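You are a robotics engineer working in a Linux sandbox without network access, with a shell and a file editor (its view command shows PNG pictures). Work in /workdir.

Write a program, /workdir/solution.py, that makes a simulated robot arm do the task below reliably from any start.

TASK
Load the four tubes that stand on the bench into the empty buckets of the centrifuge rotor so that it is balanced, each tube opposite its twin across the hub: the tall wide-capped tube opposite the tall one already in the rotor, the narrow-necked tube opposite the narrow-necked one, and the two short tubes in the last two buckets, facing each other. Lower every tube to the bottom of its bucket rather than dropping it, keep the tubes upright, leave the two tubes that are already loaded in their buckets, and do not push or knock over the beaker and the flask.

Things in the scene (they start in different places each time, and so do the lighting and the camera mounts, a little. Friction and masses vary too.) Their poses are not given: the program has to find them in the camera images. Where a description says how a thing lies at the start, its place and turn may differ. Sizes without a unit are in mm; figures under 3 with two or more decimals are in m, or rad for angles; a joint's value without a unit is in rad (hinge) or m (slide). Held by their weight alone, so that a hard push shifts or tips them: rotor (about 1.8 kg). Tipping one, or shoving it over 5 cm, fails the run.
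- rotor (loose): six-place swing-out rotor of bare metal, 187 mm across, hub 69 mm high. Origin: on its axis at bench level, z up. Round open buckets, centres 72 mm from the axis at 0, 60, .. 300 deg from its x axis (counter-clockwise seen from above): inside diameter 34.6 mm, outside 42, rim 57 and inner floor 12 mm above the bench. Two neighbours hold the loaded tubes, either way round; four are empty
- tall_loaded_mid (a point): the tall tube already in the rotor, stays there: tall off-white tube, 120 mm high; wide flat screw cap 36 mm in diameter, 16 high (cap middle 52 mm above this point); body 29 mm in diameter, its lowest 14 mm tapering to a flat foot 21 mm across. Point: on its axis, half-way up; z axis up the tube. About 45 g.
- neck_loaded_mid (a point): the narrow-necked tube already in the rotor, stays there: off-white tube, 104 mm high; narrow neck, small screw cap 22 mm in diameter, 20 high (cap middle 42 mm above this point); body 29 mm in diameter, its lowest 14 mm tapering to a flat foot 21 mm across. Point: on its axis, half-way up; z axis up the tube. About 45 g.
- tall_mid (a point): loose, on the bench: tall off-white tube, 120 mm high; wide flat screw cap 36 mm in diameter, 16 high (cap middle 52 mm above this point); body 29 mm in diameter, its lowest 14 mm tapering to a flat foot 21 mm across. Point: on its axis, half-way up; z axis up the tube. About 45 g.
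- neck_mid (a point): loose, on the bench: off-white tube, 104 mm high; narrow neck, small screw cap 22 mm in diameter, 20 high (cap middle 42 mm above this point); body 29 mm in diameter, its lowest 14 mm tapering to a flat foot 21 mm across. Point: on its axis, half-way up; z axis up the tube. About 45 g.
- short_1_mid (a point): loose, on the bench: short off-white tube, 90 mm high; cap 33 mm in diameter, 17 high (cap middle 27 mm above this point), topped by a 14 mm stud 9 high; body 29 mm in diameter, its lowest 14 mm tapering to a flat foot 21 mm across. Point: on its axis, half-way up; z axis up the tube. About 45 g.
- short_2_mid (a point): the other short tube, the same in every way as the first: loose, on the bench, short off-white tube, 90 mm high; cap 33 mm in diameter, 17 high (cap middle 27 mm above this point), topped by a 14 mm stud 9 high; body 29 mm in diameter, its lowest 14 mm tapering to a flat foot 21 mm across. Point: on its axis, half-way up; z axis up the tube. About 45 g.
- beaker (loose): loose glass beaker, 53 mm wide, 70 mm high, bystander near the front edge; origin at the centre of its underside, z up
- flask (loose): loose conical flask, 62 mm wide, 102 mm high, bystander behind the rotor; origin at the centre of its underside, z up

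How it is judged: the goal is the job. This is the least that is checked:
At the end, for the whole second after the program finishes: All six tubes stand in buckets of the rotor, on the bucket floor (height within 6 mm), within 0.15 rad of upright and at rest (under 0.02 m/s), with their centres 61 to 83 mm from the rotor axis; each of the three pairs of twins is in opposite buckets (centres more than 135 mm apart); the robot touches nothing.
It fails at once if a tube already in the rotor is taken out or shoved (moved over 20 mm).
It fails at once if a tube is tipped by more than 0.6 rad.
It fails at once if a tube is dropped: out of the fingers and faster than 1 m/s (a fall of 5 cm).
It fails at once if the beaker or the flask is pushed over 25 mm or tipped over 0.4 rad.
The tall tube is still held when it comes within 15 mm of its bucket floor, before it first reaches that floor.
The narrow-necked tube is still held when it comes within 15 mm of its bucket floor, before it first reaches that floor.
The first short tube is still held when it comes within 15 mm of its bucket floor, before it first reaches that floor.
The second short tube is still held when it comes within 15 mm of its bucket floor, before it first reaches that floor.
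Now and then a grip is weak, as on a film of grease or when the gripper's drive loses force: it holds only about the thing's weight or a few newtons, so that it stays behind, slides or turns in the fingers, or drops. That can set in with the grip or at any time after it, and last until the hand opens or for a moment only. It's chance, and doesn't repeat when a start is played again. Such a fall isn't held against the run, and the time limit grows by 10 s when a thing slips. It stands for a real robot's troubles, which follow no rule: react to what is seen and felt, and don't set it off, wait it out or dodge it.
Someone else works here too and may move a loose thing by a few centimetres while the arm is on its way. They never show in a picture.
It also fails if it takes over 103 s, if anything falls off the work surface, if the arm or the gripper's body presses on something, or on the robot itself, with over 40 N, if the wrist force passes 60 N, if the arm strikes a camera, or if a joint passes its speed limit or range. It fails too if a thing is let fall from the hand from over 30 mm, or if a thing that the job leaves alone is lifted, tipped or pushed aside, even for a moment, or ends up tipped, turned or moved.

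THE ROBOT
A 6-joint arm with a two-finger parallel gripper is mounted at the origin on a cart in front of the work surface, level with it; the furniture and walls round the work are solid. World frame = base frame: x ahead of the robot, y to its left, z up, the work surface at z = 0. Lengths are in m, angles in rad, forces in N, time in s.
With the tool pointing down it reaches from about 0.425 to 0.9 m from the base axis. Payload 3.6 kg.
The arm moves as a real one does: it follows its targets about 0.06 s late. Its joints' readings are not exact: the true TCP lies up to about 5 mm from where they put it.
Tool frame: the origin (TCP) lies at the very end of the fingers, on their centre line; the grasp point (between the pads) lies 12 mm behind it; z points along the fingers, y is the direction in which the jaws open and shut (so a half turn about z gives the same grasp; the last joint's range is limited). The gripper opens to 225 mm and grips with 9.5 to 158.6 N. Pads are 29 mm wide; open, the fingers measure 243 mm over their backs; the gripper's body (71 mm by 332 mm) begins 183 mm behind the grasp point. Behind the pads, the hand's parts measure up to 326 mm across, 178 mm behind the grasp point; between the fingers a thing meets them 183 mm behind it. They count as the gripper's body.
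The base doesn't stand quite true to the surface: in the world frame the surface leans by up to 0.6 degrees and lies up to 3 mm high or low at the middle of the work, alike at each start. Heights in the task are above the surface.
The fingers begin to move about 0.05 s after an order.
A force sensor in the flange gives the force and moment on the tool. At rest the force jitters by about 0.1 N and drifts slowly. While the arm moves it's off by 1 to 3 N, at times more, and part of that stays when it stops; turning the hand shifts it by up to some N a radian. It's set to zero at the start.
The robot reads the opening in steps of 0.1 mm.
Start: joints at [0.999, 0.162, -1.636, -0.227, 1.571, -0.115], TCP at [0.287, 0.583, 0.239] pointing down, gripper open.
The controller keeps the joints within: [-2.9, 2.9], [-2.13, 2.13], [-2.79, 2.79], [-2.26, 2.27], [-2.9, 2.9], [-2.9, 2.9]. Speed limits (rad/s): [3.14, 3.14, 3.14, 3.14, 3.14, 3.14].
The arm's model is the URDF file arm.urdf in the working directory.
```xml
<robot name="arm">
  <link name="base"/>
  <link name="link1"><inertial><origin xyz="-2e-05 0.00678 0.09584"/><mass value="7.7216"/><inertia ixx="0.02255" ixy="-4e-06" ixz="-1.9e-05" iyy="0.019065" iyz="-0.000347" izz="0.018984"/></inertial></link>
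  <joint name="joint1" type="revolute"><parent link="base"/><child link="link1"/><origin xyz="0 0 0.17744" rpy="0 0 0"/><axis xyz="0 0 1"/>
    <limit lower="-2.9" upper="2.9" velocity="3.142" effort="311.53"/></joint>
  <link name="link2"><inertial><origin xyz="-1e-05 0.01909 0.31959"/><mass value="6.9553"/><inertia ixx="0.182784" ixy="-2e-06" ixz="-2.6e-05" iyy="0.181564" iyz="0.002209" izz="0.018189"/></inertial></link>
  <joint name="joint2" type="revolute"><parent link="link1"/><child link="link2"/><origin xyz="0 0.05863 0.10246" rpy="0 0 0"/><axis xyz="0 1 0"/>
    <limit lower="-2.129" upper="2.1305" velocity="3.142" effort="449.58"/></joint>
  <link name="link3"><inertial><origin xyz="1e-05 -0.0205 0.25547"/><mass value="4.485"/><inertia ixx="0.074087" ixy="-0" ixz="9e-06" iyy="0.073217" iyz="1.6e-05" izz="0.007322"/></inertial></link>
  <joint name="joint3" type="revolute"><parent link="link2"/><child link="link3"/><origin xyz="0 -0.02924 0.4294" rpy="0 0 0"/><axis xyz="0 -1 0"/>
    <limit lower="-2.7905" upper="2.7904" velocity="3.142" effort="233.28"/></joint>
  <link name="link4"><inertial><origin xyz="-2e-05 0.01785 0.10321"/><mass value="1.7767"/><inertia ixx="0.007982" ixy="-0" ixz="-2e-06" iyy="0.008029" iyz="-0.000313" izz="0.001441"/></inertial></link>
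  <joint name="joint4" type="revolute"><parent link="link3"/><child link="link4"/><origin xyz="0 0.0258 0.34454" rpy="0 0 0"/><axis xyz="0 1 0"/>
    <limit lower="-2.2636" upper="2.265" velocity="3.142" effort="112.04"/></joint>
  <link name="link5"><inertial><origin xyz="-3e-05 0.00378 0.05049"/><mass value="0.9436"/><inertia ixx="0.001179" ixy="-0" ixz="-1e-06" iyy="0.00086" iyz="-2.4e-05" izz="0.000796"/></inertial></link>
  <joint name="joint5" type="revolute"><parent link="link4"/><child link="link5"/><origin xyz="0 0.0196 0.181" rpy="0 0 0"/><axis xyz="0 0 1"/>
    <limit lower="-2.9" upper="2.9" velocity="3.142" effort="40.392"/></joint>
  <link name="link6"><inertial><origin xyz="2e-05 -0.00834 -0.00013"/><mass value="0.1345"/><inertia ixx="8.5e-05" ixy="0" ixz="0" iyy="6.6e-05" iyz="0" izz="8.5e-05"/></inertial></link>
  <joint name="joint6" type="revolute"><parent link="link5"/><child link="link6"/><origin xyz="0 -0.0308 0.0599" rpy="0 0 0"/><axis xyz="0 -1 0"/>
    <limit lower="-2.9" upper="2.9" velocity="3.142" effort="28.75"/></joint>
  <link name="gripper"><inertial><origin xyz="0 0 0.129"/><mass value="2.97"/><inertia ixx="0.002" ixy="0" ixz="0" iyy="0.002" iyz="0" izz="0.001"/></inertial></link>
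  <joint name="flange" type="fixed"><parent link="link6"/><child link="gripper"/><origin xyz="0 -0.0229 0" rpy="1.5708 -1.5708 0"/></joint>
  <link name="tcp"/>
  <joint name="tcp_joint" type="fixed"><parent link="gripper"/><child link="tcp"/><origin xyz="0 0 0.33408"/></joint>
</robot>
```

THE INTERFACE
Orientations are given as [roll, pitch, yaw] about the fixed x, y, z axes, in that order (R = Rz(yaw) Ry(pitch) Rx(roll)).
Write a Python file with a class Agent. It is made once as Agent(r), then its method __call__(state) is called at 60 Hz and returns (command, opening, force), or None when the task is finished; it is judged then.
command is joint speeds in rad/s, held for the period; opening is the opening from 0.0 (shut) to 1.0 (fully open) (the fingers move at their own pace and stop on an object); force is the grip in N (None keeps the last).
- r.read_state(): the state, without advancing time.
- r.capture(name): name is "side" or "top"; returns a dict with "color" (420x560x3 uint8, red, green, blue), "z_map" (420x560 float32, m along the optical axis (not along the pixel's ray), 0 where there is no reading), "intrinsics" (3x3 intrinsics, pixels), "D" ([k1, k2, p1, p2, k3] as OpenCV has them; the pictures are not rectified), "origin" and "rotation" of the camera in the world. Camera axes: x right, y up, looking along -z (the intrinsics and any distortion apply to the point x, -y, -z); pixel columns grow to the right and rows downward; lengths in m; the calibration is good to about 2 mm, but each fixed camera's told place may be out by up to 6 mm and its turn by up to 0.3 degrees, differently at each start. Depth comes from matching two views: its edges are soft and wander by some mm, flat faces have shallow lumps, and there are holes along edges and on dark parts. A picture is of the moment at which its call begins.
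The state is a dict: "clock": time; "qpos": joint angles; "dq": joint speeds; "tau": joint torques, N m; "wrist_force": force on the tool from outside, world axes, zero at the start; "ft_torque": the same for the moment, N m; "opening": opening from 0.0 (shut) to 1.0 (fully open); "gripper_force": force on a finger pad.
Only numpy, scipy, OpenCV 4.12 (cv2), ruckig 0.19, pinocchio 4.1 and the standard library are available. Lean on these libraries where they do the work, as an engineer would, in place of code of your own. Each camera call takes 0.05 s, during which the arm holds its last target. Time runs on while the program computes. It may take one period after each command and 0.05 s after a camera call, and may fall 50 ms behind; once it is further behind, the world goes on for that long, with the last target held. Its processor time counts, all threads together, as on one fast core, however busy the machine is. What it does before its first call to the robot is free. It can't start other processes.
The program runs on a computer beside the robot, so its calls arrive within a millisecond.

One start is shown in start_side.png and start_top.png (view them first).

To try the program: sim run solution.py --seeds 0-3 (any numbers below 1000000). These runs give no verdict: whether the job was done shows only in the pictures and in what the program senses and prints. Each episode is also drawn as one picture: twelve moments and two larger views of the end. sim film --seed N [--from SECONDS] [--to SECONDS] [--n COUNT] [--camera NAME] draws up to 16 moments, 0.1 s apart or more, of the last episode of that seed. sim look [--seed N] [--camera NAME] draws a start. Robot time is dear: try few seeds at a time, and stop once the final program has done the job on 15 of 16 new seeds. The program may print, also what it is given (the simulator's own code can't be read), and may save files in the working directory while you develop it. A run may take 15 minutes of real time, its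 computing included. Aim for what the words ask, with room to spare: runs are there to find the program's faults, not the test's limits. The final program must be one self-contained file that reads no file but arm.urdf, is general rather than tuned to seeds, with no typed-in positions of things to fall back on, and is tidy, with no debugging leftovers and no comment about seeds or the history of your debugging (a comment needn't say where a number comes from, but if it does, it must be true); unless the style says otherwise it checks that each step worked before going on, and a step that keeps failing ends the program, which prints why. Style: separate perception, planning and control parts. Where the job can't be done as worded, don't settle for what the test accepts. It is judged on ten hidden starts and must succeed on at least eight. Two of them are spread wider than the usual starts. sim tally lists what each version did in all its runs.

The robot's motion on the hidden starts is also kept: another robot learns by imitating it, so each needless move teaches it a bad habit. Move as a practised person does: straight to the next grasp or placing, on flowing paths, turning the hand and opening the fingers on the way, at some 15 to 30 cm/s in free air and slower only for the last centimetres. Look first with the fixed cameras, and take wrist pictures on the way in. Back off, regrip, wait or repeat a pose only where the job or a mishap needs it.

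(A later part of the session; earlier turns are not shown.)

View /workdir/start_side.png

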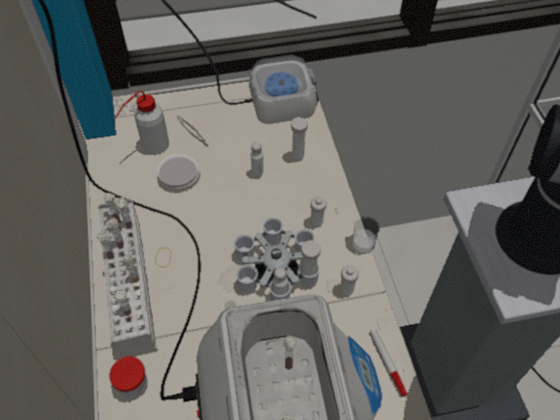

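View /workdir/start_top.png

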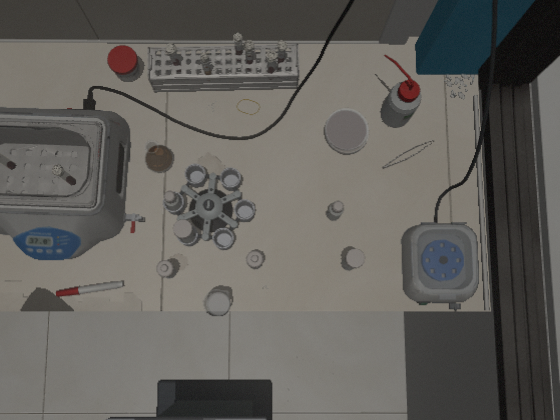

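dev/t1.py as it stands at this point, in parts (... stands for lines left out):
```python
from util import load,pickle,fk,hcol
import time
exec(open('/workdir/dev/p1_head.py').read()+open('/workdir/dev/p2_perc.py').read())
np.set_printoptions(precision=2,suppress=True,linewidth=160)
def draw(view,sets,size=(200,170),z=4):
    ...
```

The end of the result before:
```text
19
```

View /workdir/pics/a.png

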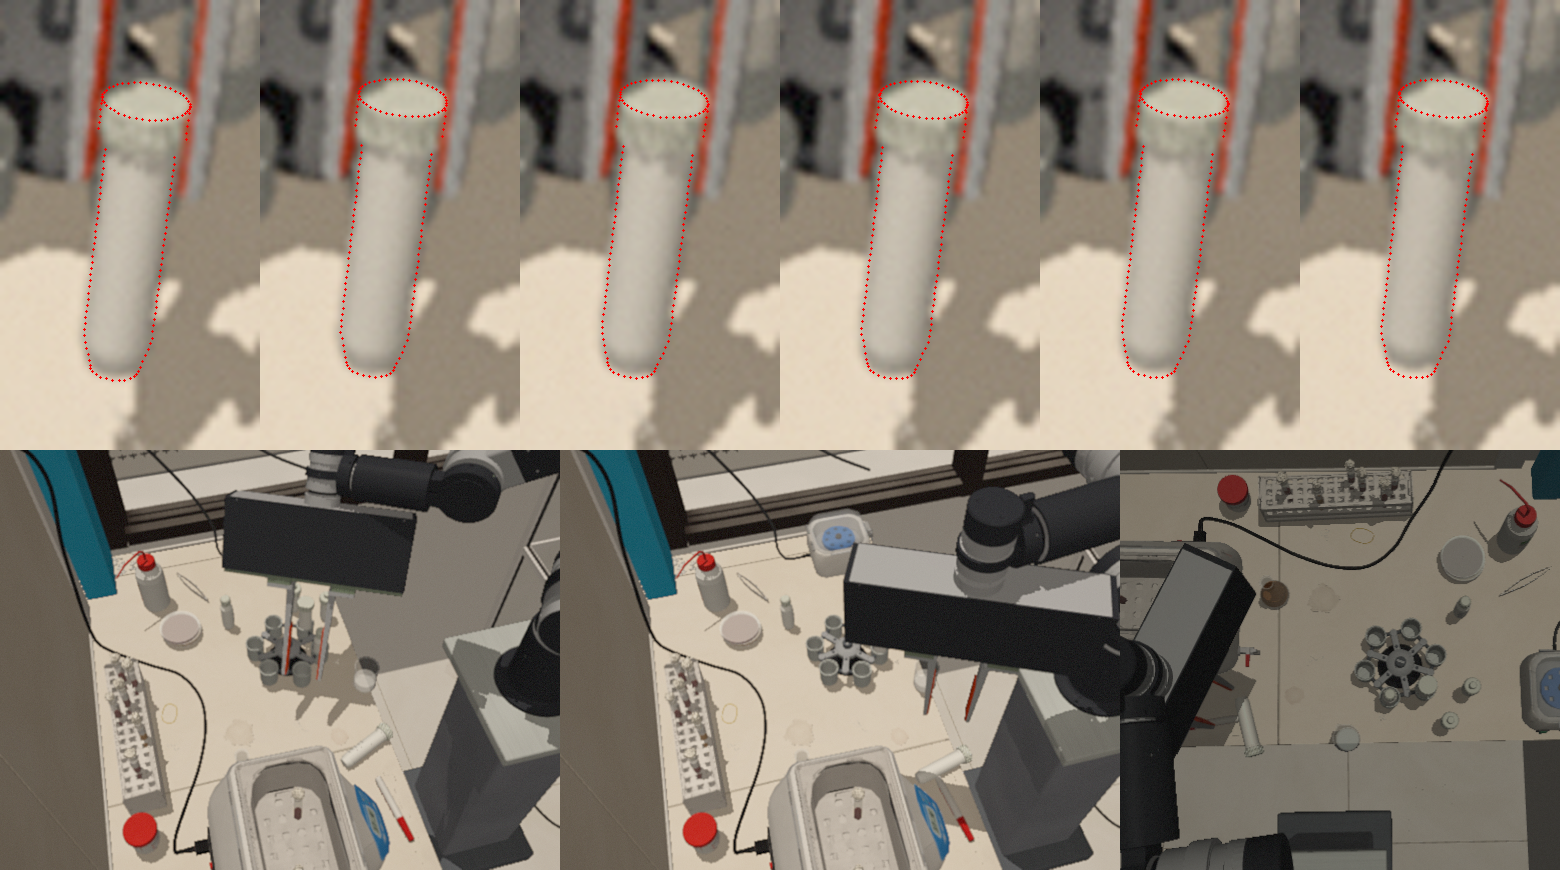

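```bash
cd /workdir && python3 - <<'E'
s=open('dev/p1_head.py').read()
s=s.replace("0.018, 0.104, 0.120, 0.088)","0.018, 0.104, 0.120, 0.092)")
s=s.replace('''    held: bool = False

''','''    held: bool = False
    touched: bool = False    # the hand may have shifted it a little since it was last measured
    lost: bool = False

''')
open('dev/p1_head.py','w').write(s)

s=open('dev/p2_perc.py').read()
a=s.index('def circle');b=s.index('def ring_kernel')
s=s[:a]+'''def circle(centre, radius, u=X, v=Y):
    """A round edge in the plane of u and v, brighter inside."""
    angles = np.linspace(0, 2 * np.pi, int(radius / 0.0004), endpoint=False)[:, None] + 0.01
    outwards = np.cos(angles) * u + np.sin(angles) * v
    return edge(centre + radius * outwards, np.cross(np.cross(u, v), outwards), -outwards)


def tube_outline(tube, camera):
    """The tube's edges that the camera sees."""
    kind = tube.kind
    sight = unit(camera.origin - tube.point(kind.height / 2))
    side = unit(np.cross(tube.axis, sight))
    front = np.cross(side, tube.axis)
    parts = []
    for height, radius in sorted({kind.profile[0], (kind.cap_top, kind.cap_radius), kind.profile[-1]}):
        ring = circle(tube.point(height), radius - ROUNDING, side, front)
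        # Only the near edge of a top is sure to be brighter inside: it has the tube's wall below it.
        ring[:, EITHER_WAY] = (ring[:, INWARDS] @ front > 0) | (height == 0) | (not tube.standing)
        parts.append(ring)
    heights = np.arange(0.002, kind.cap_top, 0.0025 / max(sight @ front, 0.1))
    for flank in (side, -side):
        points = tube.point(heights) + (kind.radius(heights)[:, None] - ROUNDING) * flank
        parts.append(edge(points, tube.axis, -flank, either_way=True))
    outline = np.vstack(parts)
    rays = outline[:, None, POINT] - tube.foot + np.arange(0.003, 0.12, 0.003)[:, None] * sight
    inside = np.hypot(rays @ side, rays @ front) < kind.radius(rays @ tube.axis) - ROUNDING - 0.0003
    return outline[~inside.any(1)]


'''+s[b:]
s=s.replace("\n\n\ndef cells_near","\nPOINT, TANGENT, INWARDS, EITHER_WAY = slice(0, 3), slice(3, 6), slice(6, 9), 9    # an outline's columns\n\n\ndef cells_near",1)
s=s.replace('''outline[:, :3]) < -0.035''','''outline[:, POINT]) < -0.035''')
s=s.replace('''        points, tangents, inwards, either_way = np.split(outline, [3, 6, 9], 1)
        along, inward = (self.camera.project(points + 1e-3 * v) - self.camera.project(points)
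                         for v in (tangents, inwards))''','''        points = outline[:, POINT]
        along, inward = (self.camera.project(points + 1e-3 * outline[:, part]) - self.camera.project(points)
                         for part in (TANGENT, INWARDS))''').replace("-either_way[:, 0]","-outline[:, EITHER_WAY]")
a=s.index('    rims = np.vstack');b=s.index('    (dx, dy, turn)')
s=s[:a]+'''    centres = [rotor.bucket(i, RIM_HEIGHT + RIM_SHINE) for i in range(6)]
    inner, outer = (np.vstack([circle(centre, radius)[::2] for centre in centres])
                    for radius in (BUCKET_INNER, BUCKET_OUTER - ROUNDING))
    inner[:, INWARDS] *= -1
'''+s[b:].replace("        rims, lambda","        np.vstack([inner, outer]), lambda")
a=s.index('def locate_held');b=s.index('class Scene')
s=s[:a]+'''def cap_rise(view, tube):
    """How far the top of a nearly upright tube is seen above where it is believed to be; or None."""
    u, v = view.camera.project(tube.point(tube.kind.height)).astype(int)
    points = view.cloud[max(v - 30, 0):v + 30, max(u - 20, 0):u + 20].reshape(-1, 3) - tube.foot
    along = points @ tube.axis
    on_top = (np.sum(points ** 2, 1) - along ** 2 < 0.008 ** 2) & (np.abs(along - tube.kind.height) < 0.055)
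    if on_top.sum() < 5:
        return None
    return np.percentile(along[on_top], 75) - (tube.kind.cap_top + tube.kind.height) / 2


def foot_swing(view, tube, hand):
    """How far the held tube's foot has swung along the hand's x axis, from the depth of its wall."""
    sight = unit(view.camera.origin - tube.point(0.04))
    side = unit(np.cross(tube.axis, sight))
    front = np.cross(side, tube.axis)
    heights = np.arange(0.018, tube.kind.profile[2][0] - 0.006, 0.002)
    errors = [view.depth_error(tube.point(heights) + BODY_RADIUS * (np.cos(a) * front + np.sin(a) * side))
              for a in np.linspace(-0.28, 0.28, 5)]
    nearer = WALL_BLUR - np.median(errors, 0) * (sight @ front)
    seen = np.abs(nearer) < 0.025
    if seen.mean() < 0.6 or side_on(view.camera, hand) > CLEAR_VIEW:
        return 0.0
    lever = 1 - heights[seen] / tube.kind.cap_middle
    return lever @ nearer[seen] / (lever @ lever) / (front @ hand_axes(hand)[:, 0])


def fit_lying(views, kind, points):
    """The best fit of a fallen tube to a blob of surface points: the tube and its edges' strength."""
    middle = points.mean(0)
    ahead = np.append(np.linalg.svd(points[:, :2] - middle[:2], full_matrices=False)[2][0], 0)
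    aside = np.cross(UP, ahead)
    along, across = (points - middle) @ ahead, (points - middle) @ aside
    if not 0.5 * kind.height < np.ptp(along) < 1.3 * kind.height or along.std() < 1.4 * across.std():
        return None, 0.0
    ridge = (np.abs(across) < 0.005) & (np.abs(along) < 0.35 * np.ptp(along))
    slope, top = np.polyfit(along[ridge], points[ridge, 2], 1)
    middle[2] = top - BODY_RADIUS * np.hypot(1, slope)
    fits = []
    for sign in (1, -1):
        tube = Tube(kind, middle, sign * unit(ahead + slope * UP))
        if top < 0.04 and abs(slope) < 0.2:
            pitch = max(kind.cap_radius - BODY_RADIUS, 0) / (kind.cap_bottom - FOOT[1][0])
            tube = Tube(kind, middle * [1, 1, 0] + (BODY_RADIUS + 0.4 * kind.height * pitch) * UP,
                        unit(sign * ahead + pitch * UP))
        centre = tube.foot
        tube.foot = centre - tube.axis * kind.height / 2
        shifts, strengths = zip(*(view.fit_outline(
            tube_outline(tube, view.camera), lambda p: (tube.axis, aside, np.cross(UP, p - centre)),
            [(-0.012, 0.012), (-0.005, 0.005), (-0.1, 0.1)]) for view in views))
        forward, sideways, turn = shifts[0]
        tube.axis = Rotation.from_rotvec(turn * UP).apply(tube.axis)
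        tube.foot = centre + sideways * aside + (forward - kind.height / 2) * tube.axis
        fits.append((tube, sum(strengths)))
    return max(fits, key=lambda fit: fit[1])


'''+s[b:]
s=s.replace("RIM_SHINE = ","WALL_BLUR = 0.0025    # soft depth edges make a tube's wall look this much further off\nRIM_SHINE = ")
a=s.index('    @staticmethod\n    def _sighting');b=s.index('    def follow_rotor')
s=s[:a]+'''    def follow_tube(self, view, tube, reach=0.09):
        """Look for a loose tube standing at or near its last place. Returns whether it was seen."""
        scores = cap_scores(view.heights, tube.kind, tube.foot[2])
        rough, score = best_cell(scores, cells_near(tube.foot, 0.012))
        if score > CAP_SEEN and np.linalg.norm((rough - tube.foot)[:2]) < 0.007:
            if not tube.touched:
                return True
        else:
            allowed = cells_near(tube.foot, reach) & (self.fixed < 0.04)
            allowed &= ~cells_near(self.rotor.centre, ROTOR_RADIUS - 0.015)
            for other in self.tubes:
                if other is not tube and not other.held and not other.lost:
                    allowed &= ~cells_near(other.foot, 0.025)
            rough, score = best_cell(scores, allowed)
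            if score < CAP_FOUND:
                return False
        foot, strength = refine_tube(view, Tube(tube.kind, rough + tube.foot[2] * UP), 0.004)
        if strength < EDGE_SEEN:
            return False
        tube.foot, tube.axis, tube.touched, tube.lost = foot, UP.copy(), False, False
        return True

    @staticmethod
    def is_gone(view, tube):
        """Whether the camera sees through the place where the tube should be."""
        return np.mean(view.depth_error(tube.point(np.linspace(0.04, tube.kind.cap_top, 8))) > 0.01) > 0.5

    def bucket_with(self, view, kind):
        """The bucket, believed empty, in which a tube of this kind is seen; or None."""
        scores = cap_scores(view.heights, kind, FLOOR_HEIGHT)
        taken = [tube.bucket for tube in self.loaded]
        fits = [0 if i in taken else best_cell(scores, cells_near(self.rotor.bucket(i), 0.009))[1] for i in range(6)]
        return int(np.argmax(fits)) if max(fits) > CAP_FOUND else None

    def find_fallen(self, views, tube):
        """Look for a lost tube lying anywhere in the first view. Returns whether it was seen."""
        heights = np.nan_to_num(views[0].heights)
        new = (heights > cv2.dilate(self.obstacles(clutter=self.fixed), square(5)) + 0.015) & (heights < 0.16)
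        count, labels, stats, _ = cv2.connectedComponentsWithStats(
            cv2.morphologyEx(new.astype(np.uint8), cv2.MORPH_OPEN, square(3)))
        blobs = [labels == i for i in range(1, count) if 100 < stats[i, cv2.CC_STAT_AREA] < 800]
        fits = [fit_lying(views, tube.kind, np.c_[MAP_X[blob], MAP_Y[blob], heights[blob]]) for blob in blobs]
        fallen, strength = max(fits, key=lambda fit: fit[1], default=(None, 0.0))
        if strength < EDGE_SEEN:
            return False
        tube.foot, tube.axis = fallen.foot, fallen.axis
        return True

'''+s[b:]
s=s.replace('''            foot = self._sighting(side, Tube(tube.kind, tube.foot + offset))
            if foot is not None:
                seen[tube] = foot
''','''            guess = Tube(tube.kind, tube.foot + offset)
            if best_cell(cap_scores(side.heights, tube.kind), cells_near(guess.foot, 0.008))[1] > CAP_FOUND:
                foot = refine_tube(side, guess)[0]
                if np.linalg.norm(foot - guess.foot) < 0.0045:
                    seen[tube] = foot
''')
a=s.index('    def _survey_loaded');b=s.index('    def _survey_loose')
s=s[:a]+'''    def _survey_loaded(self, view):
        for kind in (TALL, NECK):
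            bucket = self.bucket_with(view, kind)
            if bucket is None:
                raise Failure(f"no {kind.name} tube is seen in the rotor")
            self.tubes.append(Tube(kind, self.rotor.bucket(bucket), bucket=bucket))

'''+s[b:]
s=s.replace('''        self.tubes = self._survey_loaded(top) + self._survey_loose(top)
''','''        self.tubes = []
        self._survey_loaded(top)
        self._survey_loose(top)
''').replace('''        tubes, allowed = [], WORK_AREA''','''        allowed = WORK_AREA''').replace('''            tubes.append(Tube(kind, refine_tube(view, Tube(kind, foot))[0]))
            allowed = allowed & ~cells_near(foot, 0.028)
        return tubes
''','''            self.tubes.append(Tube(kind, refine_tube(view, Tube(kind, foot))[0]))
            allowed = allowed & ~cells_near(foot, 0.028)
''')
a=s.index('    def seat_error');b=s.index('        def stamp')
s=s[:a]+'''    def obstacles(self, without=None, clutter=None):
        """Height map of everything on the bench, leaving out a held or lost tube and the one given."""
        heights = (self.clutter if clutter is None else clutter).copy()

'''+s[b:]
s=s.replace("if tube.held or tube is without:","if tube.held or tube.lost or tube is without:")
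s=s.replace('''        for tube in self.tubes:
            for height in ((0,) if tube.axis[2] > 0.999 else np.linspace(0, tube.kind.height, 5)):
                heights''','''        for tube in self.tubes:
            for height in np.linspace(0, tube.kind.height, 0 if tube.lost else 1 if tube.standing else 5):
                heights''')
s=s.replace("CAP_SEEN, ROTOR_SEEN, EDGE_SEEN = 0.4, 0.25, 4.5    # least scores that count as a sighting","CAP_SEEN, CAP_FOUND = 0.35, 0.5       # least match of a cap where it is expected, and elsewhere\nROTOR_SEEN, EDGE_SEEN = 0.25, 3.5     # least match of the rotor, and least strength of an outline")
open('dev/p2_perc.py','w').write(s)

s=open('dev/p1_head.py').read()
s=s.replace('''    def radius(self''','''    @property
    def cap_middle(self):
        return (self.cap_bottom + self.cap_top) / 2

    def radius(self''')
open('dev/p1_head.py','w').write(s)

s=open('dev/p3_plan.py').read()
s=s.replace("CRUISE, APPROACH, TOUCH = 0.26, 0.07, 0.015    # speeds","CRUISE, LIFT, APPROACH, CAREFUL, TOUCH = 0.26, 0.12, 0.075, 0.03, 0.015    # speeds")
s=s.replace("HOVER = ","SLIDE_ROOM = 0.014      # more of it under a held tube, which may slide down\nHOVER = ")
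a=s.index('    def reach');b=s.index('def straight')
s=s[:a]+'''    def reach(self, start, goal, q):
        """The joint angles after going from start to goal, or None if the arm cannot."""
        for pose in straight(start, goal, 9)[1:]:
            q = self.solve(pose, q)
            if np.any(np.abs(q) > self.model.upperPositionLimit - 0.08):
                return None
        return q if np.linalg.norm(self._placement(q)[0] - goal[:3]) < 0.002 else None

    def forearm(self, q):
        """Points along the axis of the forearm and the wrist."""
        pin.forwardKinematics(self.model, self.data, q)
        elbow, wrist, flange = (self.data.oMi[joint].translation for joint in (3, 4, 6))
        return np.vstack([np.linspace(elbow, wrist, 6), np.linspace(wrist, flange, 6)])


'''+s[b:]
a=s.index('    def points(self)');b=s.index('class Obstacles')
s=s[:a]+'''    def points(self):
        """Points round the tube, in the tool frame."""
        ring = circle(np.zeros(3), BODY_RADIUS, Y, np.cross(self.axis, Y))[::6, POINT]
        return np.vstack([self.foot + height * self.axis + ring for height in (0, 0.03, 0.06)])

    def swing(self, shift):
        """Take in that the tube has turned about its cap, so that its foot moved by shift along x."""
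        length = self.tube.kind.cap_middle
        cap = self.foot + length * self.axis
        self.axis = unit(cap - self.foot - shift * X)
        self.foot = cap - length * self.axis

    def pose_for(self, foot, yaw, lean=0.0):
        """The hand pose that puts the tube's foot at a point, leaning by lean away from the yaw."""
        pose = np.r_[0, 0, 0, yaw, np.arctan2(self.axis[0], -self.axis[2]) + lean]
        pose[:3] = foot - hand_axes(pose) @ self.foot
        return pose


'''+s[b:]
s=s.replace('''    def sinking(self''','''    def depth(self, points, layers=-1):
        """How far below the top of the layer(s) the lowest of each set of points is."""
        cells = np.rint((points[..., :2] - MAP_CORNER) / MAP_CELL).astype(int)
        rows, cols = np.moveaxis(np.clip(cells, 0, np.subtract(MAP_SHAPE, 1)), -1, 0)
        return np.max(self.layers[layers][..., rows, cols] - points[..., 2], -1)

    def sinking(self''')
a=s.index('        world = poses');b=s.index('    def room')
s=s[:a]+'''        return self.depth(poses[:, None, :3] + points @ hand_axes(poses).transpose(0, 2, 1), layers)

'''+s[b:]
s=s.replace('''def route(obstacles, points, start, goal, rise=0.0):
    """Waypoints (pose, speed) from start, straight up by at least rise, over all obstacles, to goal."""
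    poses = straight(start, goal, 31)
    heights = poses[:, 2] + obstacles.sinking(poses, points) + HEADROOM
''','''def route(obstacles, start, goal, gap, grip=None, rise=0.0):
    """Waypoints (pose, speed) from start, straight up by at least rise, over all obstacles, to goal."""
    poses = straight(start, goal, 31)
    sinking = obstacles.sinking(poses, hand_points(gap))
    if grip:
        sinking = np.maximum(sinking, obstacles.sinking(poses, grip.points()) + SLIDE_ROOM)
    heights = poses[:, 2] + sinking + HEADROOM
''')
a=s.index('    def next_job')
s=s[:a]+'''    def next_job(self, hand, calibrated):
        """The tube and bucket that begin the shortest way through the rest of the job."""
        rotor, loose = self.scene.rotor, self.scene.loose
        plans = []
        for buckets in itertools.product(*(self.buckets_for(tube.kind) for tube in loose)):
            if len(set(buckets)) == len(buckets):
                for jobs in itertools.permutations(zip(loose, buckets)):
                    stops = [hand[:3]] + [p for tube, i in jobs for p in (tube.foot, rotor.bucket(i))]
                    plans.append((np.linalg.norm(np.diff(stops, axis=0)[:, :2], axis=1).sum(), *jobs[0]))
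        if not plans:
            raise Failure("the empty buckets cannot balance the rotor")
        # A tube that a mishap has touched comes first. The very first one must show the hand to the camera.
        delay = {tube: -tube.touched if calibrated else not self._shows_hand(tube, hand) for tube in loose}
        return min(plans, key=lambda plan: (delay[plan[1]], plan[0]))[1:]

    def _shows_hand(self, tube, hand):
        """Whether the side camera will see the fingers as they come down on this tube."""
        line_of_sight = np.linspace(tube.point(tube.kind.height + 0.04), self.camera.origin, 200)[:60]
        return (side_on(self.camera, self._grasps(tube, hand)[0]) < CLEAR_VIEW - 0.1
                and Obstacles(self.scene.fixed).depth(line_of_sight, 2) < 0)

    def _ranked(self, poses, obstacles, gap, hand):
        """Poses sorted by room for the hand, then by the side camera's view and by little turning."""
        room = obstacles.room(poses, hand_points(gap))
        cost = (150 * np.maximum(0.009 - room, 0) + 10 * (room < 0)
                + np.maximum(side_on(self.camera, poses) - 0.15, 0) + 0.25 * np.abs(poses[:, 3] - hand[3]))
        return poses[np.argsort(cost)]

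    def _grasps(self, tube, hand):
        poses = np.array([np.r_[tube.point(tube.kind.hold), hand[3] + turn, 0] for turn in TURNS])
        return self._ranked(poses, Obstacles(self.scene.obstacles(without=tube)), open_gap(tube.kind), hand)

    def _first_reachable(self, poses, hand, q):
        for pose in poses[:len(poses) // 3]:
            if self.kinematics.reach(hand, pose, q) is not None:
                return pose
        raise Failure("the arm cannot reach a tube or its bucket")

    def grasp(self, tube, hand, q):
        """The hand pose for taking a standing tube by its cap."""
        return self._first_reachable(self._grasps(tube, hand), hand, q)

    def seating(self, grip, bucket, hand, q):
        """The hand pose that stands the held tube on the floor of a bucket."""
        poses = np.array([grip.pose_for(self.scene.rotor.bucket(bucket), hand[3] + turn) for turn in TURNS])
        ranked = self._ranked(poses, Obstacles(self.scene.obstacles()), open_gap(grip.tube.kind), hand)
        return self._first_reachable(ranked, hand, q)

    def _clear_reach(self, obstacles, start, goal, q):
        """Like Kinematics.reach, for a leaning hand, whose forearm may come down among things."""
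        q = self.kinematics.reach(start, goal, q)
        if q is None or abs(q[3]) > 1.4:
            return None
        offsets = grid((-0.05, 0.05), (-0.05, 0.05), [-0.08])
        return q if obstacles.depth(self.kinematics.forearm(q)[:, None] + offsets).max() < 0 else None

    def _free_spots(self, heights, near, room):
        """Places on the bench with room round them, in sight and in reach, the nearest first."""
        free = cv2.distanceTransform(((heights < 0.012) & WORK_AREA).astype(np.uint8), cv2.DIST_L2, 5) * MAP_CELL
        radius = np.hypot(MAP_X, MAP_Y)
        good = ((free > room) & (radius > INNER_REACH + 0.03) & (radius < 0.75) & (MAP_Y < 0))[::8, ::8]
        spots = np.c_[MAP_X[::8, ::8][good], MAP_Y[::8, ::8][good], np.zeros(good.sum())]
        return spots[np.argsort(np.linalg.norm(spots - near, axis=1))]

    def setting_down(self, grip, hand, q, upright=True):
        """The hand pose that stands the held tube on a free spot, or else lays it there; or None.

        A tube is laid across the arm's plane, the way round in which it can then be stood up.
        """
        heights = self.scene.obstacles(without=grip.tube)
        obstacles, kind = Obstacles(heights), grip.tube.kind
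        points = hand_points(open_gap(kind))
        for spot in self._free_spots(heights, hand[:3], 0.045 if upright else 0.065)[:40]:
            if upright:
                poses = np.array([grip.pose_for(spot, hand[3] + turn) for turn in TURNS[::3]])
            else:
                lean = -np.sign(grip.axis[0]) * np.pi / 2
                yaws = hand[3] + wrap(np.arctan2(spot[1], spot[0]) + np.pi * np.array([-0.5, 0.5]) - hand[3], 2 * np.pi)
                poses = np.array([grip.pose_for(spot + np.sign(lean) * heading(yaw) * kind.height / 2
                                                + max(kind.cap_radius, BODY_RADIUS) * UP, yaw, lean) for yaw in yaws])
            poses = poses[obstacles.room(poses, points) > 0.011]
            for pose in poses[np.argsort(np.abs(poses[:, 3] - hand[3]))]:
                if self._clear_reach(obstacles, hand, pose, q) is not None:
                    return pose
        return None

    def righting(self, tube, hand, q):
        """Poses for taking a fallen tube and for setting it down again, upright if that can be done.

        The hand takes it leaning towards the cap and stands it up by leaning the other way.
        """
        obstacles = Obstacles(self.scene.obstacles(without=tube))
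        points = hand_points(open_gap(tube.kind))
        bearing, pitch = np.arctan2(tube.axis[1], tube.axis[0]), np.arcsin(tube.axis[2])
        middle = tube.point(tube.kind.cap_middle if tube.kind.cap_radius > BODY_RADIUS else 0.055)
        ways = sorted(((hand[3] + wrap(bearing + half * np.pi - hand[3], 2 * np.pi), 2 * half - 1) for half in (0, 1)),
                      key=lambda way: abs(way[0] - hand[3]))
        options = [(lean - max(pitch, 0) / 2, True) for lean in (0.78, 0.65, 0.9, 0.52)]
        options += [(lean, False) for lean in (0, 0.25, -0.25, 0.5, -0.5)]
        for (lean, upright), (yaw, sign) in itertools.product(options, ways):
            grasp = np.r_[middle, yaw, sign * lean]
            lowest = 0.003 + PAD_HALF_WIDTH * abs(np.sin(lean))
            grasp[:3] += hand_axes(grasp)[:, 2] * 0.012
            grasp[2] = max(grasp[2], lowest)
            if obstacles.room(grasp[None], points - 0.008 * UP)[0] < 0.003:
                continue
            there = self._clear_reach(obstacles, hand, grasp, q)
            if there is not None:
                release = self.setting_down(Grip.between(grasp, tube), grasp, there, upright)
                if release is not None:
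                    return grasp, release
        raise Failure(f"the {tube.kind.name} tube has fallen where the hand cannot take it")


'''
s=s.replace("INNER_REACH = 0.43\n","INNER_REACH = 0.43\nTURNS = np.radians(np.arange(-180, 181, 5))\nVANTAGE = np.array([0.37, 0.30, 0.28])    # from here the arm hides little of the bench\n")
open('dev/p3_plan.py','w').write(s)

s=open('dev/p4_ctrl.py').read()
s=s.replace('''GRIP_FORCE = 14.0
CONTACT_FORCE = 5.0
ATTEMPTS = 5
''','''GRIP_FORCE, FIRM_FORCE, WEAK_FORCE = 14.0, 40.0, 5.0
CONTACT_FORCE = 4.5
NUDGE = 0.0035          # sideways step away from a rim that a tube has met
MOST_SLIDE = 0.028      # a tube that slides further down has left the fingers
ATTEMPTS = 6
''')
s=s.replace("        self.wanted_gap = self.gap\n","        self.wanted_gap, self.force = self.gap, GRIP_FORCE\n").replace("self.wanted_gap / STROKE, GRIP_FORCE","self.wanted_gap / STROKE, self.force")
s=s.replace('''        self.trail[:] = raised(self.WINDOW @ self.trail, self.pose[2])''','''        self.trail[:] = raised(self.WINDOW @ self.trail, self.pose[2] + overrun)''').replace('''    def halt(self):
        """Stop at once, at the height the hand has reached."""''','''    def halt(self, overrun=0.0):
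        """Stop at once, this far above the height the hand has reached."""''')
a=s.index('class Agent')
s=s[:a]+'''class Agent:
    """The job, step by step. Each step is a generator that yields once per control period."""

    def __init__(self, robot):
        self.robot = robot
        self.kinematics = Kinematics()
        self.scene = self.planner = self.arm = self.steps = None
        self.calibrated = False
        self.grip = None
        self.taken_at = None      # the hand's pose as it closed on the tube
        self.weakened = False     # whether the present grip has been felt to give
        self.chores = deque()     # work on the last picture, done a piece per period

    def __call__(self, state):
        try:
            if self.steps is None:
                self.begin(state)
            self.arm.sense(state)
            if self.grip:
                self.grip.carry(self.arm.pose)
            if self.chores:
                self.chores.popleft()()
            next(self.steps)
        except StopIteration:
            return None
        except Failure as failure:
            print(f"Stopped: {failure}.")
            return None
        return self.arm.command()

    def begin(self, state):
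        self.scene = Scene(self.robot.capture("top"), self.robot.capture("side"))
        self.kinematics.lean = Rotation.from_rotvec(self.scene.lean).as_matrix()
        self.planner = Planner(self.scene, self.kinematics)
        self.arm = Arm(self.kinematics, state)
        self.steps = self.load_rotor()

    def load_rotor(self):
        mishaps = Counter()
        while self.scene.loose:
            troubled = [tube for tube in self.scene.loose if tube.held or tube.lost or not tube.standing]
            tube, bucket = (troubled[0], None) if troubled else self.planner.next_job(self.arm.lead, self.calibrated)
            try:
                if tube.held:
                    yield from self.set_down(self.planner.setting_down(self.grip, self.arm.lead, self.arm.q))
                elif tube.lost:
                    yield from self.search(tube)
                elif not tube.standing:
                    yield from self.stand_up(tube)
                else:
                    yield from self.pick(tube)
                    yield from self.insert(tube, bucket)
            except Mishap as mishap:
                mishaps[tube] += 1
                print(f"The {tube.kind.name} tube: {mishap}.")
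                if mishaps[tube] == ATTEMPTS:
                    raise Failure(f"the {tube.kind.name} tube went wrong {ATTEMPTS} times") from mishap
        yield from self.finish()

    # Looking

    def look(self, name):
        self.chores.clear()
        return View(self.scene.cameras[name], self.robot.capture(name), self.arm.pose, self.arm.gap)

    def measure_hand(self, view):
        """Correct where the hand is believed to be: wholly at first sight, later along the jaws."""
        if not self.calibrated and (error := body_error(view, self.arm.pose)) is not None:
            self.arm.calibrate(error)
        error = pad_error(view, self.arm.pose, self.arm.gap)
        if error is not None and (not self.calibrated or np.linalg.norm(error) < 0.004):
            self.arm.calibrate(error)
            self.calibrated = True
        if self.grip:
            self.grip.carry(self.arm.pose)

    def review(self, view, subject):
        """Have the coming periods look whether things other than the subject have been moved."""
        self.chores.extend(partial(self.scene.follow_tube, view, tube) for tube in self.scene.loose
                           if tube is not subject and tube.standing and not tube.lost)
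        self.chores.append(partial(self.scene.follow_clutter, view))

    # Moving

    @staticmethod
    def wait(seconds, until=lambda: False):
        for _ in range(round(seconds / DT)):
            if until():
                return
            yield

    def check_hold(self):
        """Squeeze harder if the grip gives, and stop if the tube has left the fingers."""
        arm = self.arm
        if not self.grip:
            return
        if arm.gap < self.grip.width - 0.003:
            tube = self.let_go()
            tube.foot, tube.axis, tube.lost = tube.foot * [1, 1, 0], UP.copy(), True
            if np.linalg.norm(arm.pose[:2] - self.taken_at[:2]) < 0.02:
                arm.halt(0.01)
            elif arm.waypoints and arm.waypoints[0][1] < CRUISE:
                arm.halt()
            arm.go([])
            raise Mishap("it slipped out of the fingers")
        if arm.state["gripper_force"] < WEAK_FORCE:
            self.weakened, arm.force = True, FIRM_FORCE

    def travel(self, hover, gap=None, rise=0.0):
        """Follow a free route that ends coming down slowly through the pose hover."""
        arm, start = self.arm, self.arm.lead
        waypoints = route(Obstacles(self.scene.obstacles()), start, raised(hover, hover[2] + SLOW_STRETCH),
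                          gap or arm.gap, self.grip, rise)
        if rise:
            waypoints.insert(0, (raised(start, start[2] + 0.015), LIFT))
        arm.go(waypoints + [(hover, APPROACH), (raised(hover, hover[2] - 0.003), APPROACH)])
        while len(arm.waypoints) > 1:
            self.check_hold()
            if self.grip and self.weakened and rise and np.linalg.norm(arm.pose[:3] - self.taken_at[:3]) < 0.03:
                yield from self.put_back()
            if gap and (gap < arm.gap - 0.03 or np.linalg.norm(arm.pose[:2] - start[:2]) > 0.01):
                arm.wanted_gap = gap
            yield
        if gap:
            arm.wanted_gap = gap

    def descend(self, waypoints):
        """Follow waypoints down until the hand meets something. Returns the wrench felt, or None."""
        arm = self.arm
        arm.go(waypoints)
        for _ in self.wait(0.15):    # the jolt of a camera call dies away
            self.check_hold()
            yield
        free = arm.wrench(4)
        while not arm.arrived:
            self.check_hold()
            if (arm.wrench(2) - free)[2] > CONTACT_FORCE:
                arm.halt()
                return arm.wrench(1) - free
            yield
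        return None

    def close_on(self, tube, width):
        arm = self.arm
        arm.wanted_gap, arm.force, tube.touched = 0.0, GRIP_FORCE, True
        gaps = deque([np.inf] * 4, maxlen=4)
        for _ in self.wait(1.5, lambda: arm.gap < width + 0.005 and gaps[0] - arm.gap < 0.0003):
            gaps.append(arm.gap)
            yield
        if abs(arm.gap - width) > 0.003:
            yield from self.release(tube)
            raise Mishap("the fingers did not close on it as expected")
        self.taken_at, self.weakened, tube.held = arm.lead, False, True
        self.grip = Grip.between(arm.pose, tube, arm.gap)

    def let_go(self):
        tube, self.grip = self.grip.tube, None
        self.arm.wanted_gap, self.arm.force, tube.held = open_gap(tube.kind) - 0.004, GRIP_FORCE, False
        return tube

    def release(self, tube):
        if self.grip:
            self.let_go()
        self.arm.wanted_gap = open_gap(tube.kind) - 0.004
        yield from self.wait(1.0, lambda: self.arm.gap > self.arm.wanted_gap - 0.008)
        if self.arm.gap < self.arm.wanted_gap - 0.008:
            raise Failure("the fingers do not open")

    # The steps of the job

    def pick(self, tube):
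        arm, scene, kind = self.arm, self.scene, tube.kind
        grasp = self.planner.grasp(tube, arm.lead, arm.q)
        for _ in range(ATTEMPTS):
            hover = raised(grasp, tube.foot[2] + kind.height + HOVER + (0 if self.calibrated else 0.012))
            if np.linalg.norm(arm.lead[:2] - grasp[:2]) < 0.005 and arm.lead[2] < hover[2]:
                grasp[3] = arm.lead[3]
            else:
                yield from self.travel(hover, open_gap(kind))
            arm.wanted_gap = open_gap(kind)
            view = self.look("side")
            self.measure_hand(view)
            if not scene.follow_tube(view, tube):
                yield
                above = self.look("top")
                if not scene.follow_tube(above, tube) and (scene.is_gone(view, tube) or scene.is_gone(above, tube)):
                    tube.lost = True
                    arm.go([])
                    raise Mishap("it is no longer in its place")
            self.chores.append(partial(scene.follow_rotor, view))
            self.review(view, tube)
            if np.linalg.norm(tube.foot[:2] - grasp[:2]) < 0.008:
                break
            grasp = self.planner.grasp(tube, arm.lead, arm.q)
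        else:
            raise Mishap("it does not stay in one place")
        grasp[:3] = tube.point(kind.hold)
        over = raised(grasp, max(arm.lead[2] - 0.003, grasp[2]))
        if (yield from self.descend([(over, APPROACH), (grasp, APPROACH)])) is not None:
            tube.touched = True
            arm.go([(raised(arm.lead, hover[2] + SLOW_STRETCH), LIFT)])
            yield from self.wait(2.0, lambda: arm.arrived)
            raise Mishap("the fingers met something on the way down")
        yield from self.close_on(tube, 2 * kind.cap_radius)

    def insert(self, tube, bucket):
        arm, scene, grip = self.arm, self.scene, self.grip
        seat = self.planner.seating(grip, bucket, arm.lead, arm.q)
        rise = 0.06
        for _ in range(ATTEMPTS):
            yield from self.travel(raised(seat, seat[2] + RIM_HEIGHT - FLOOR_HEIGHT + HOVER), rise=rise)
            view = self.look("side")
            self.measure_hand(view)
            scene.follow_rotor(view)
            self.review(view, tube)
            planned, seat, rise = seat, grip.pose_for(scene.rotor.bucket(bucket), seat[3]), 0
            if np.linalg.norm(seat - planned) < 0.006:
                break
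        else:
            raise Mishap("the rotor does not stay in one place")
        slide, swing = -(cap_rise(view, tube) or 0), foot_swing(view, tube, arm.pose)
        doubtful = self.weakened or slide > SLIDE_SEEN or abs(swing) > SWING_SEEN
        if abs(swing) > SWING_SEEN:
            seat = yield from self.straighten(bucket, seat[3], swing)
        yield from self.lower(bucket, seat, doubtful)
        tube.bucket, tube.foot, tube.axis = bucket, scene.rotor.bucket(bucket), UP.copy()
        yield from self.release(tube)

    def straighten(self, bucket, yaw, swing):
        """Measure a swung tube again at rest, and lean the hand so that it hangs upright."""
        arm, grip = self.arm, self.grip
        arm.go([(raised(arm.lead, arm.lead[2] + 0.012), APPROACH)])
        for _ in range(3):
            yield from self.settle()
            swing = np.mean([foot_swing(self.look("side"), grip.tube, arm.pose) for _ in range(2)])
            if abs(swing) < SWING_SEEN:
                break
            grip.swing(0.85 * swing)
            arm.go([(grip.pose_for(self.scene.rotor.bucket(bucket, grip.tube.foot[2]), yaw), CAREFUL)])
        return grip.pose_for(self.scene.rotor.bucket(bucket), yaw)

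    def settle(self):
        for _ in self.wait(5.0, lambda: self.arm.arrived):
            self.check_hold()
            yield

    def lower(self, bucket, seat, careful):
        """Lower the tube to the bucket's floor, stepping away from the rim if it meets it."""
        arm, tube = self.arm, self.grip.tube
        for _ in range(ATTEMPTS):
            speed = CAREFUL if careful else APPROACH
            felt = yield from self.descend([(raised(seat, arm.lead[2] - 0.003), speed),
                                            (raised(seat, seat[2] + 0.003), speed),
                                            (raised(seat, seat[2] - 0.005), TOUCH)])
            short_by = arm.pose[2] - seat[2]
            if felt is not None and short_by < 0.005:
                return
            if short_by < MOST_SLIDE:
                rise = cap_rise(self.look("side"), Tube(tube.kind, self.scene.rotor.bucket(bucket)))
                if rise is None or rise < 0.009:
                    return
                if felt is None:
                    self.grip.foot -= rise * -self.grip.axis
                    break
            # The moment tells the sideways push more exactly than the force does.
            seat[:3] += NUDGE * unit(np.cross(UP, felt[3:]))
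            arm.go([(raised(arm.lead, arm.lead[2] + 0.004), CAREFUL), (raised(seat, arm.lead[2] + 0.009), CAREFUL)])
            yield from self.settle()
            careful = True
        raise Mishap("it does not go down to the floor of its bucket")

    def finish(self):
        """Lift the hand clear and check that every tube is seated."""
        clear = Obstacles(self.scene.obstacles()).sinking(self.arm.lead[None], hand_points(self.arm.gap))[0]
        self.arm.go([(raised(self.arm.lead, self.arm.lead[2] + max(clear + 0.03, 0)), CRUISE)])
        yield from self.settle()
        view = self.look("side")
        for tube in self.scene.tubes:
            if abs(cap_rise(view, tube) or 0) > 0.012:
                raise Failure(f"a {tube.kind.name} tube does not seem to be seated")
        print("The rotor is loaded and balanced.")

    # Making up for mishaps

    def put_back(self):
        """Stand a tube that is barely lifted back in its place, to take a new grip."""
        tube = self.grip.tube
        self.arm.halt(0.003)
        yield from self.descend([(self.taken_at, APPROACH)])
        yield from self.release(tube)
        tube.foot[2] = FLOOR_HEIGHT if tube.foot[2] > 0.008 and self.scene.on_rotor(tube.foot) else 0.0
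        raise Mishap("the grip gave as it was lifted")

    def set_down(self, pose):
        """Carry the held tube to a pose on the bench and let it go there."""
        if pose is None:
            raise Failure("there is no room to set a tube down")
        tube = self.grip.tube
        yield from self.travel(raised(pose, pose[2] + 0.012), rise=0.03)
        yield from self.descend([(raised(pose, pose[2] - 0.008), TOUCH)])
        yield from self.release(tube)
        if tube.standing:
            tube.foot, tube.axis = tube.foot * [1, 1, 0], UP.copy()
        else:
            tube.lost = True

    def search(self, tube):
        """Find a lost tube: standing below the hand, or else anywhere, seen with the arm out of the way."""
        arm, scene = self.arm, self.scene
        yield from self.settle()
        yield from self.wait(0.2)
        if tube.standing and self.found_upright(self.look("side"), tube, 0.03):
            return
        arm.go(route(Obstacles(scene.obstacles()), arm.lead, np.r_[VANTAGE, self.rest_yaw, 0], arm.gap, rise=0.08))
        yield from self.settle()
        last = None
        for _ in range(20):
            views = [self.look("top"), self.look("side")]
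            scene.follow_rotor(views[0])
            for other in scene.loose:
                if other is not tube and other.standing and not scene.follow_tube(views[0], other):
                    other.lost = other.lost or scene.is_gone(views[0], other)
            if scene.find_fallen(views, tube):
                if last is not None and np.linalg.norm(tube.point(tube.kind.height / 2) - last) < 0.002:
                    tube.lost = False
                    scene.follow_clutter(views[0])
                    raise Mishap("it has fallen over")
                last = tube.point(tube.kind.height / 2)
            elif self.found_upright(views[0], tube, 0.5):
                return
            yield from self.wait(0.4)
        raise Failure(f"the {tube.kind.name} tube is nowhere to be seen at rest")

    def found_upright(self, view, tube, reach):
        """Whether a lost tube is seen standing in a bucket, or on the bench within reach of its last place."""
        bucket = self.scene.bucket_with(view, tube.kind)
        if bucket is None:
            tube.foot[2] = 0
            return self.scene.follow_tube(view, tube, reach)
        tube.foot, tube.axis, tube.lost = self.scene.rotor.bucket(bucket), UP.copy(), False
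        if bucket in self.planner.buckets_for(tube.kind):
            tube.bucket = bucket
        return True

    def stand_up(self, tube):
        """Take a fallen tube and stand it on the bench, or turn it so that this can be done next."""
        arm, kind = self.arm, tube.kind
        grasp, release = self.planner.righting(tube, arm.lead, arm.q)
        yield from self.travel(raised(grasp, grasp[2] + 0.025), open_gap(kind))
        yield from self.descend([(raised(grasp, grasp[2] + 0.008), APPROACH), (grasp, CAREFUL)])
        try:
            yield from self.close_on(tube, 2 * max(kind.cap_radius, BODY_RADIUS))
        except Mishap:
            tube.lost = True
            raise
        yield from self.set_down(release)
'''
s=s.replace("        self.steps = self.load_rotor()\n","        self.rest_yaw = self.arm.lead[3]\n        self.steps = self.load_rotor()\n")
s=s.replace("ATTEMPTS = 6\n","SLIDE_SEEN, SWING_SEEN = 0.008, 0.006    # smaller readings may be the depth's noise\nATTEMPTS = 6\n")
s=s.replace("if tube.foot[2] > 0.008 and self.scene.on_rotor(tube.foot) else 0.0","if tube.foot[2] > 0.008 else 0.0")
open('dev/p4_ctrl.py','w').write(s)
s=open('dev/p3_plan.py').read()
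s=s.replace('''    axis: np.ndarray

    @classmethod
    def between(cls, hand, tube):
        axes = hand_axes(hand)
        return cls(tube, (tube.foot - hand[:3]) @ axes, tube.axis @ axes)
''','''    axis: np.ndarray
    width: float

    @classmethod
    def between(cls, hand, tube, width=0.0):
        """The grip on a tube once the jaws have drawn it to their middle."""
        in_plane = hand_axes(hand) * [1, 0, 1]
        return cls(tube, (tube.foot - hand[:3]) @ in_plane, unit(tube.axis @ in_plane), width)
''')
open('dev/p3_plan.py','w').write(s)
s=open('dev/p1_head.py').read()
s=s.replace("from collections import deque\nfrom dataclasses import dataclass, field\n","from collections import Counter, deque\nfrom dataclasses import dataclass, field\nfrom functools import partial\n")
open('dev/p1_head.py','w').write(s)
s=open('dev/logger.py').read()
s=s.replace("_spy('locate_held', lambda a, r, pre: None if r is None else (a[1].kind.name, (r[0] - a[1].foot) * 1000, r[1]))","for _n in ('cap_rise', 'foot_swing'): _spy(_n, lambda a, r, pre: None if r is None else (a[1].kind.name[:5], round(float(r) * 1000, 1)))")
s=s.replace("if not r or np.abs(o - t.foot).max() > 0:","if np.abs(o - t.foot).max() > 0 or (not r and np.linalg.norm(t.foot[:2] - _A[0].arm.pose[:2]) < 0.03):")
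s=s.replace("r = f(*a, **k); print(_t(), name, fmt(a, r, pre)); return r","r = f(*a, **k); print(f'[{_t()} {name[:3]} {fmt(a, r, pre)}]', end=' '); return r")
s=s.replace('''    def _dump(s):''','''    def descend(s, w):
        g = w[-1][0]; r = yield from super().descend(w)
        if r is not None or s.grip: print(_t(), 'descend', r, (s.arm.pose - g)[:3] * 1000)
        return r
    def close_on(s, t, w):
        yield from super().close_on(t, w); print(_t(), 'grip', t.kind.name[:5], round(s.arm.gap * 1000, 1), 'view %.2f' % side_on(s.planner.camera, s.arm.pose))
    def _dump(s):''')
s=s.replace("        s._st = st; t0","""        w = bool(s.grip and st['gripper_force'] < 5)
        if w != getattr(s, '_w', False): print(round(st['clock'], 2), 'WEAK' if w else 'weak over', round(st['gripper_force'], 2))
        s._w = w
        s._st = st; t0""")
open('dev/logger.py','w').write(s)
E
sh dev/build.sh; (cd dev; OMP_NUM_THREADS=1 python3 t4.py | cut -c1-200); sim run dev/logged.py --seeds 1-2
```

```text
0 [('tall', 3), ('narrow-necked', 2)] tall 0 [ 0.52 -0.06  0.09  1.11  0.  ] [241.26  16.09   3.95] [0.17, 0.1, 0.11, 0.11]
     [(0.83, 11.0, [-0.3, 0.2]), (0.89, 13.0, [-0.1, -0.8]), (0.93, 10.8, [0.3, -0.4]), (0.9, 11.2, [0.2, 0.5])] 9.8 [-0.39  0.06]
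     [(0.85, 17.4, [-0.2, -0.7]), (0.78, 11.9, [-0.3, 1.0]), (0.85, 12.1, [-0.4, 0.4]), (0.68, 9.1, [-0.2, -0.7])] 9.1 [ 0.3  -0.09]
1 [('tall', 4), ('narrow-necked', 3)] narrow-necked 0 [0.46 0.04 0.08 1.11 0.  ] [237.2   15.92   3.79] [0.12, 0.01, 0.1, 0.16]
     [(0.82, 14.7, [-0.2, 0.6]), (0.99, 12.4, [0.1, 0.1]), (0.9, 14.0, [0.7, -0.4]), (0.92, 13.0, [0.0, 0.1])] 14.2 [-0.69 -0.11]
     [(0.82, 11.5, [0.2, -0.7]), (0.91, 8.9, [-0.4, 0.4]), (0.74, 9.7, [-0.7, 0.1]), (0.78, 8.6, [-0.3, -0.4])] 8.0 [0.56 0.15]
2 [('tall', 1), ('narrow-necked', 0)] short 2 [ 0.45 -0.03  0.06  1.11  0.  ] [226.54  15.75   3.8 ] [0.13, 0.1, 0.17, 0.07]
     [(0.93, 14.4, [-0.0, 0.3]), (0.97, 12.3, [-0.0, -0.3]), (0.95, 12.0, [0.8, -0.3]), (0.92, 13.1, [-0.0, 0.3])] 12.4 [-0.32  0.08]
     [(0.72, 17.2, [-0.1, -0.1]), (0.7, 14.2, [0.4, 0.5]), (0.74, 11.1, [-0.8, 0.1]), (0.8, 9.6, [0.1, -0.3])] 9.9 [ 0.16 -0.12]
3 [('tall', 4), ('narrow-necked', 3)] narrow-necked 0 [0.48 0.01 0.08 1.11 0.  ] [226.89  15.47   3.76] [0.13, 0.1, 0.14, 0.14]
     [(0.79, 13.3, [-0.8, -0.1]), (0.86, 11.9, [0.5, 0.1]), (0.97, 10.5, [0.1, -0.8]), (0.87, 11.3, [0.4, -0.1])] 11.9 [-0.38  0.07]
     [(0.8, 10.0, [0.4, -0.0]), (0.89, 8.8, [-0.2, -0.5]), (0.79, 9.1, [-0.1, 0.4]), (0.86, 9.9, [-0.7, -0.1])] 9.2 [ 0.14 -0.01]
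4 [('tall', 4), ('narrow-necked', 5)] short 0 [0.44 0.05 0.06 1.11 0.  ] [232.84  16.35   3.83] [0.09, 0.15, 0.14, 0.05]
     [(0.88, 14.4, [-0.0, 0.0]), (0.96, 12.5, [-0.3, -0.0]), (0.93, 10.9, [-0.0, 0.1]), (0.86, 9.7, [0.6, -0.2])] 13.2 [-0.26  0.04]
     [(0.84, 15.3, [-0.0, 0.0]), (0.69, 14.6, [0.4, 0.0]), (0.73, 12.1, [0.1, -0.3]), (0.88, 11.4, [-0.5, -0.1])] 12.5 [0.24 0.09]
5 [('tall', 4), ('narrow-necked', 3)] tall 1 [0.57 0.06 0.09 1.2  0.  ] [238.14  16.46   3.88] [0.13, 0.08, 0.12, 0.06]
     [(0.92, 13.5, [0.2, 0.1]), (0.97, 12.8, [-0.6, -0.4]), (0.99, 9.5, [0.2, -0.0]), (0.94, 9.7, [-0.0, -0.4])] 12.0 [-0.05  0.08]
     [(0.86, 8.7, [-0.3, -0.3]), (0.77, 12.1, [0.7, 0.5]), (0.76, 10.8, [-0.5, -0.2]), (0.73, 11.4, [0.3, 0.2])] 10.2 [-0.03  0.02]
6 [('tall', 5), ('narrow-necked', 0)] tall 2 [ 0.58 -0.02  0.09  1.29  0.  ] [219.79  15.97   3.86] [0.09, 0.12, 0.15, 0.02]
     [(0.87, 11.3, [-0.1, 0.3]), (0.78, 11.2, [-0.4, -0.0]), (0.96, 8.9, [0.2, 1.0]), (0.89, 8.5, [-0.2, -0.2])] 9.7 [-0.13  0.18]
     [(0.84, 11.6, [0.2, -0.6]), (0.78, 12.1, [-0.0, 0.8]), (0.69, 12.9, [-0.3, 0.3]), (0.79, 11.9, [-0.0, -0.2])] 10.5 [ 0.18 -0.16]
7 [('tall', 5), ('narrow-necked', 4)] short 0 [0.47 0.08 0.06 1.11 0.  ] [235.78  15.83   3.8 ] [0.14, 0.13, 0.0, 0.15]
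     [(0.89, 12.5, [0.2, -0.6]), (0.94, 13.2, [-0.1, 0.1]), (0.9, 10.2, [2.0, -1.0]), (0.96, 9.7, [1.0, -0.8])] 13.0 [-0.05 -0.1 ]
     [(0.84, 12.9, [-0.2, 0.6]), (0.86, 15.7, [0.2, 0.4]), (0.91, 9.6, [0.2, -0.5]), (0.69, 14.3, [-0.2, -0.1])] 11.3 [-0.03  0.08]
seed 1: ran (29.12 s, 0.32 s of it while the program computed)
  peaks (forces smoothed over 0.04 s; joint_speed as a share of its limit): {'wrist_N': 9.28, 'joint_speed': 0.31}
  printed:
    [3.38 bod [ 0.73  1.5  -3.06]] [3.38 pad [-3.16  1.55 -0.  ]] 4.7 grip tall 35.4 view 0.17
    [5.83 pad [ 0.53 -0.15  0.  ]] [5.83 cap ('tall', 0.7)] [5.83 foo ('tall', -0.9)] 6.97 descend [ 0.12  1.34  7.86  0.18  0.56 -0.02] [ 0.36 -0.04  5.2 ]
    [8.38 pad [ 1.13 -0.22  0.  ]] 9.55 grip narro 21.7 view 0.10
    [10.7 pad [-0.98  0.19 -0.  ]] [10.7 cap ('narro', -0.5)] [10.7 foo ('narro', -6.1)] [11.25 foo ('narro', -2.4)] [11.25 foo ('narro', -1.3)] 13.85 descend [-0.63  1.32  8.31  0.1   0.38 -0.  ] [0.45 0.33 4.46]
    [15.28 pad [-0.27  0.05 -0.  ]] 16.5 grip short 32.6 view 0.07
    [17.58 pad [-0.25  0.05 -0.  ]] [17.58 cap ('short', 0.6)] [17.58 foo ('short', -8.8)] [18.13 foo ('short', -7.8)] [18.13 foo ('short', -7.9)] [18.65 foo ('short', 2.4)] [18.65 foo ('short', 0.4)] 21.22 descend [-3.31 -0.32 11.31  0.15  1.23  0.07] [0.49 0.3  5.39]
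    [22.62 pad [ 0.04 -0.01  0.  ]] 23.82 grip short 32.6 view 0.15
    [25.72 pad [-0.36  0.07 -0.  ]] [25.72 cap ('short', 0.4)] [25.72 foo ('short', -4.0)] 26.87 descend [-3.52 -0.22 11.84  0.24  1.25 -0.02] [ 0.32 -0.18  4.98]
    [27.72 cap ('tall', 3.9)] [27.72 cap None] [27.72 cap ('tall', 1.8)] [27.72 cap ('narro', -1.7)] [27.72 cap ('short', 0.7)] [27.72 cap ('short', -0.8)] The rotor is loaded and balanced.
    gaps [(0.0, 0.383), (11.2, 0.117), (18.1, 0.117), (18.6, 0.117)] end 27.72 log 319182
seed 2: ran (28.55 s, 0.25 s of it while the program computed)
  peaks (forces smoothed over 0.04 s; joint_speed as a share of its limit): {'wrist_N': 10.18, 'joint_speed': 0.29}; upsets: ['tall was moved 19 mm at 8.4 s']
  printed:
    [2.97 bod [ 1.74  3.54 -2.8 ]] [2.97 pad [ 1.99 -0.98  0.  ]] 4.28 grip narro 21.6 view 0.01
    [5.95 pad [ 2.05 -0.59  0.  ]] [5.95 cap ('narro', 0.6)] [5.95 foo ('narro', 2.6)] 7.08 descend [-1.76  0.65  8.52  0.33  0.72 -0.04] [ 0.53 -0.08  5.44]
    [8.78 pad [ 1.84 -0.53  0.  ]] 8.87 follow tall True [ 484.   -348.82    0.  ] [16.76 -9.48  0.  ]
    10.0 grip short 32.6 view 0.15
    [11.68 pad [-1.09  0.32 -0.  ]] [11.68 cap ('short', -0.4)] [11.68 foo ('short', -7.3)] [12.23 foo ('short', -9.4)] [12.23 foo ('short', -7.8)] [12.77 foo ('short', -0.8)] [12.77 foo ('short', 4.2)] 15.33 descend [-1.2   0.12  7.65 -0.26  0.21  0.03] [0.35 0.5  5.08]
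    [16.88 pad [ 0.54 -0.16  0.  ]] 18.05 grip tall 35.3 view 0.05
    [20.03 pad [-1.57  0.46 -0.  ]] [20.03 cap ('tall', 2.7)] [20.03 foo ('tall', -3.2)] 21.27 descend [-1.51 -0.2   8.34  0.04  0.52  0.01] [ 0.21 -0.53  3.95]
    [22.82 pad [-0.07  0.02 -0.  ]] 24.02 grip short 32.6 view 0.08
    [25.28 pad [ 0.05 -0.01  0.  ]] [25.28 cap ('short', 3.4)] [25.28 foo ('short', -2.1)] 26.47 descend [-2.84  1.22 11.72  0.43  1.4  -0.03] [ 0.15 -0.54  4.43]
    [27.2 cap ('tall', -0.1)] [27.2 cap ('narro', -4.0)] [27.2 cap ('tall', 1.5)] [27.2 cap ('narro', -0.7)] [27.2 cap ('short', 0.9)] [27.2 cap ('short', 3.0)] The rotor is loaded and balanced.
    gaps [(0.0, 0.367), (12.2, 0.117), (12.8, 0.117)] end 27.2 log 305443
seed 1 drawn, picture: /workdir/pics/film_16_1.png
seed 2 drawn, picture: /workdir/pics/film_16_2.png
2 run
```

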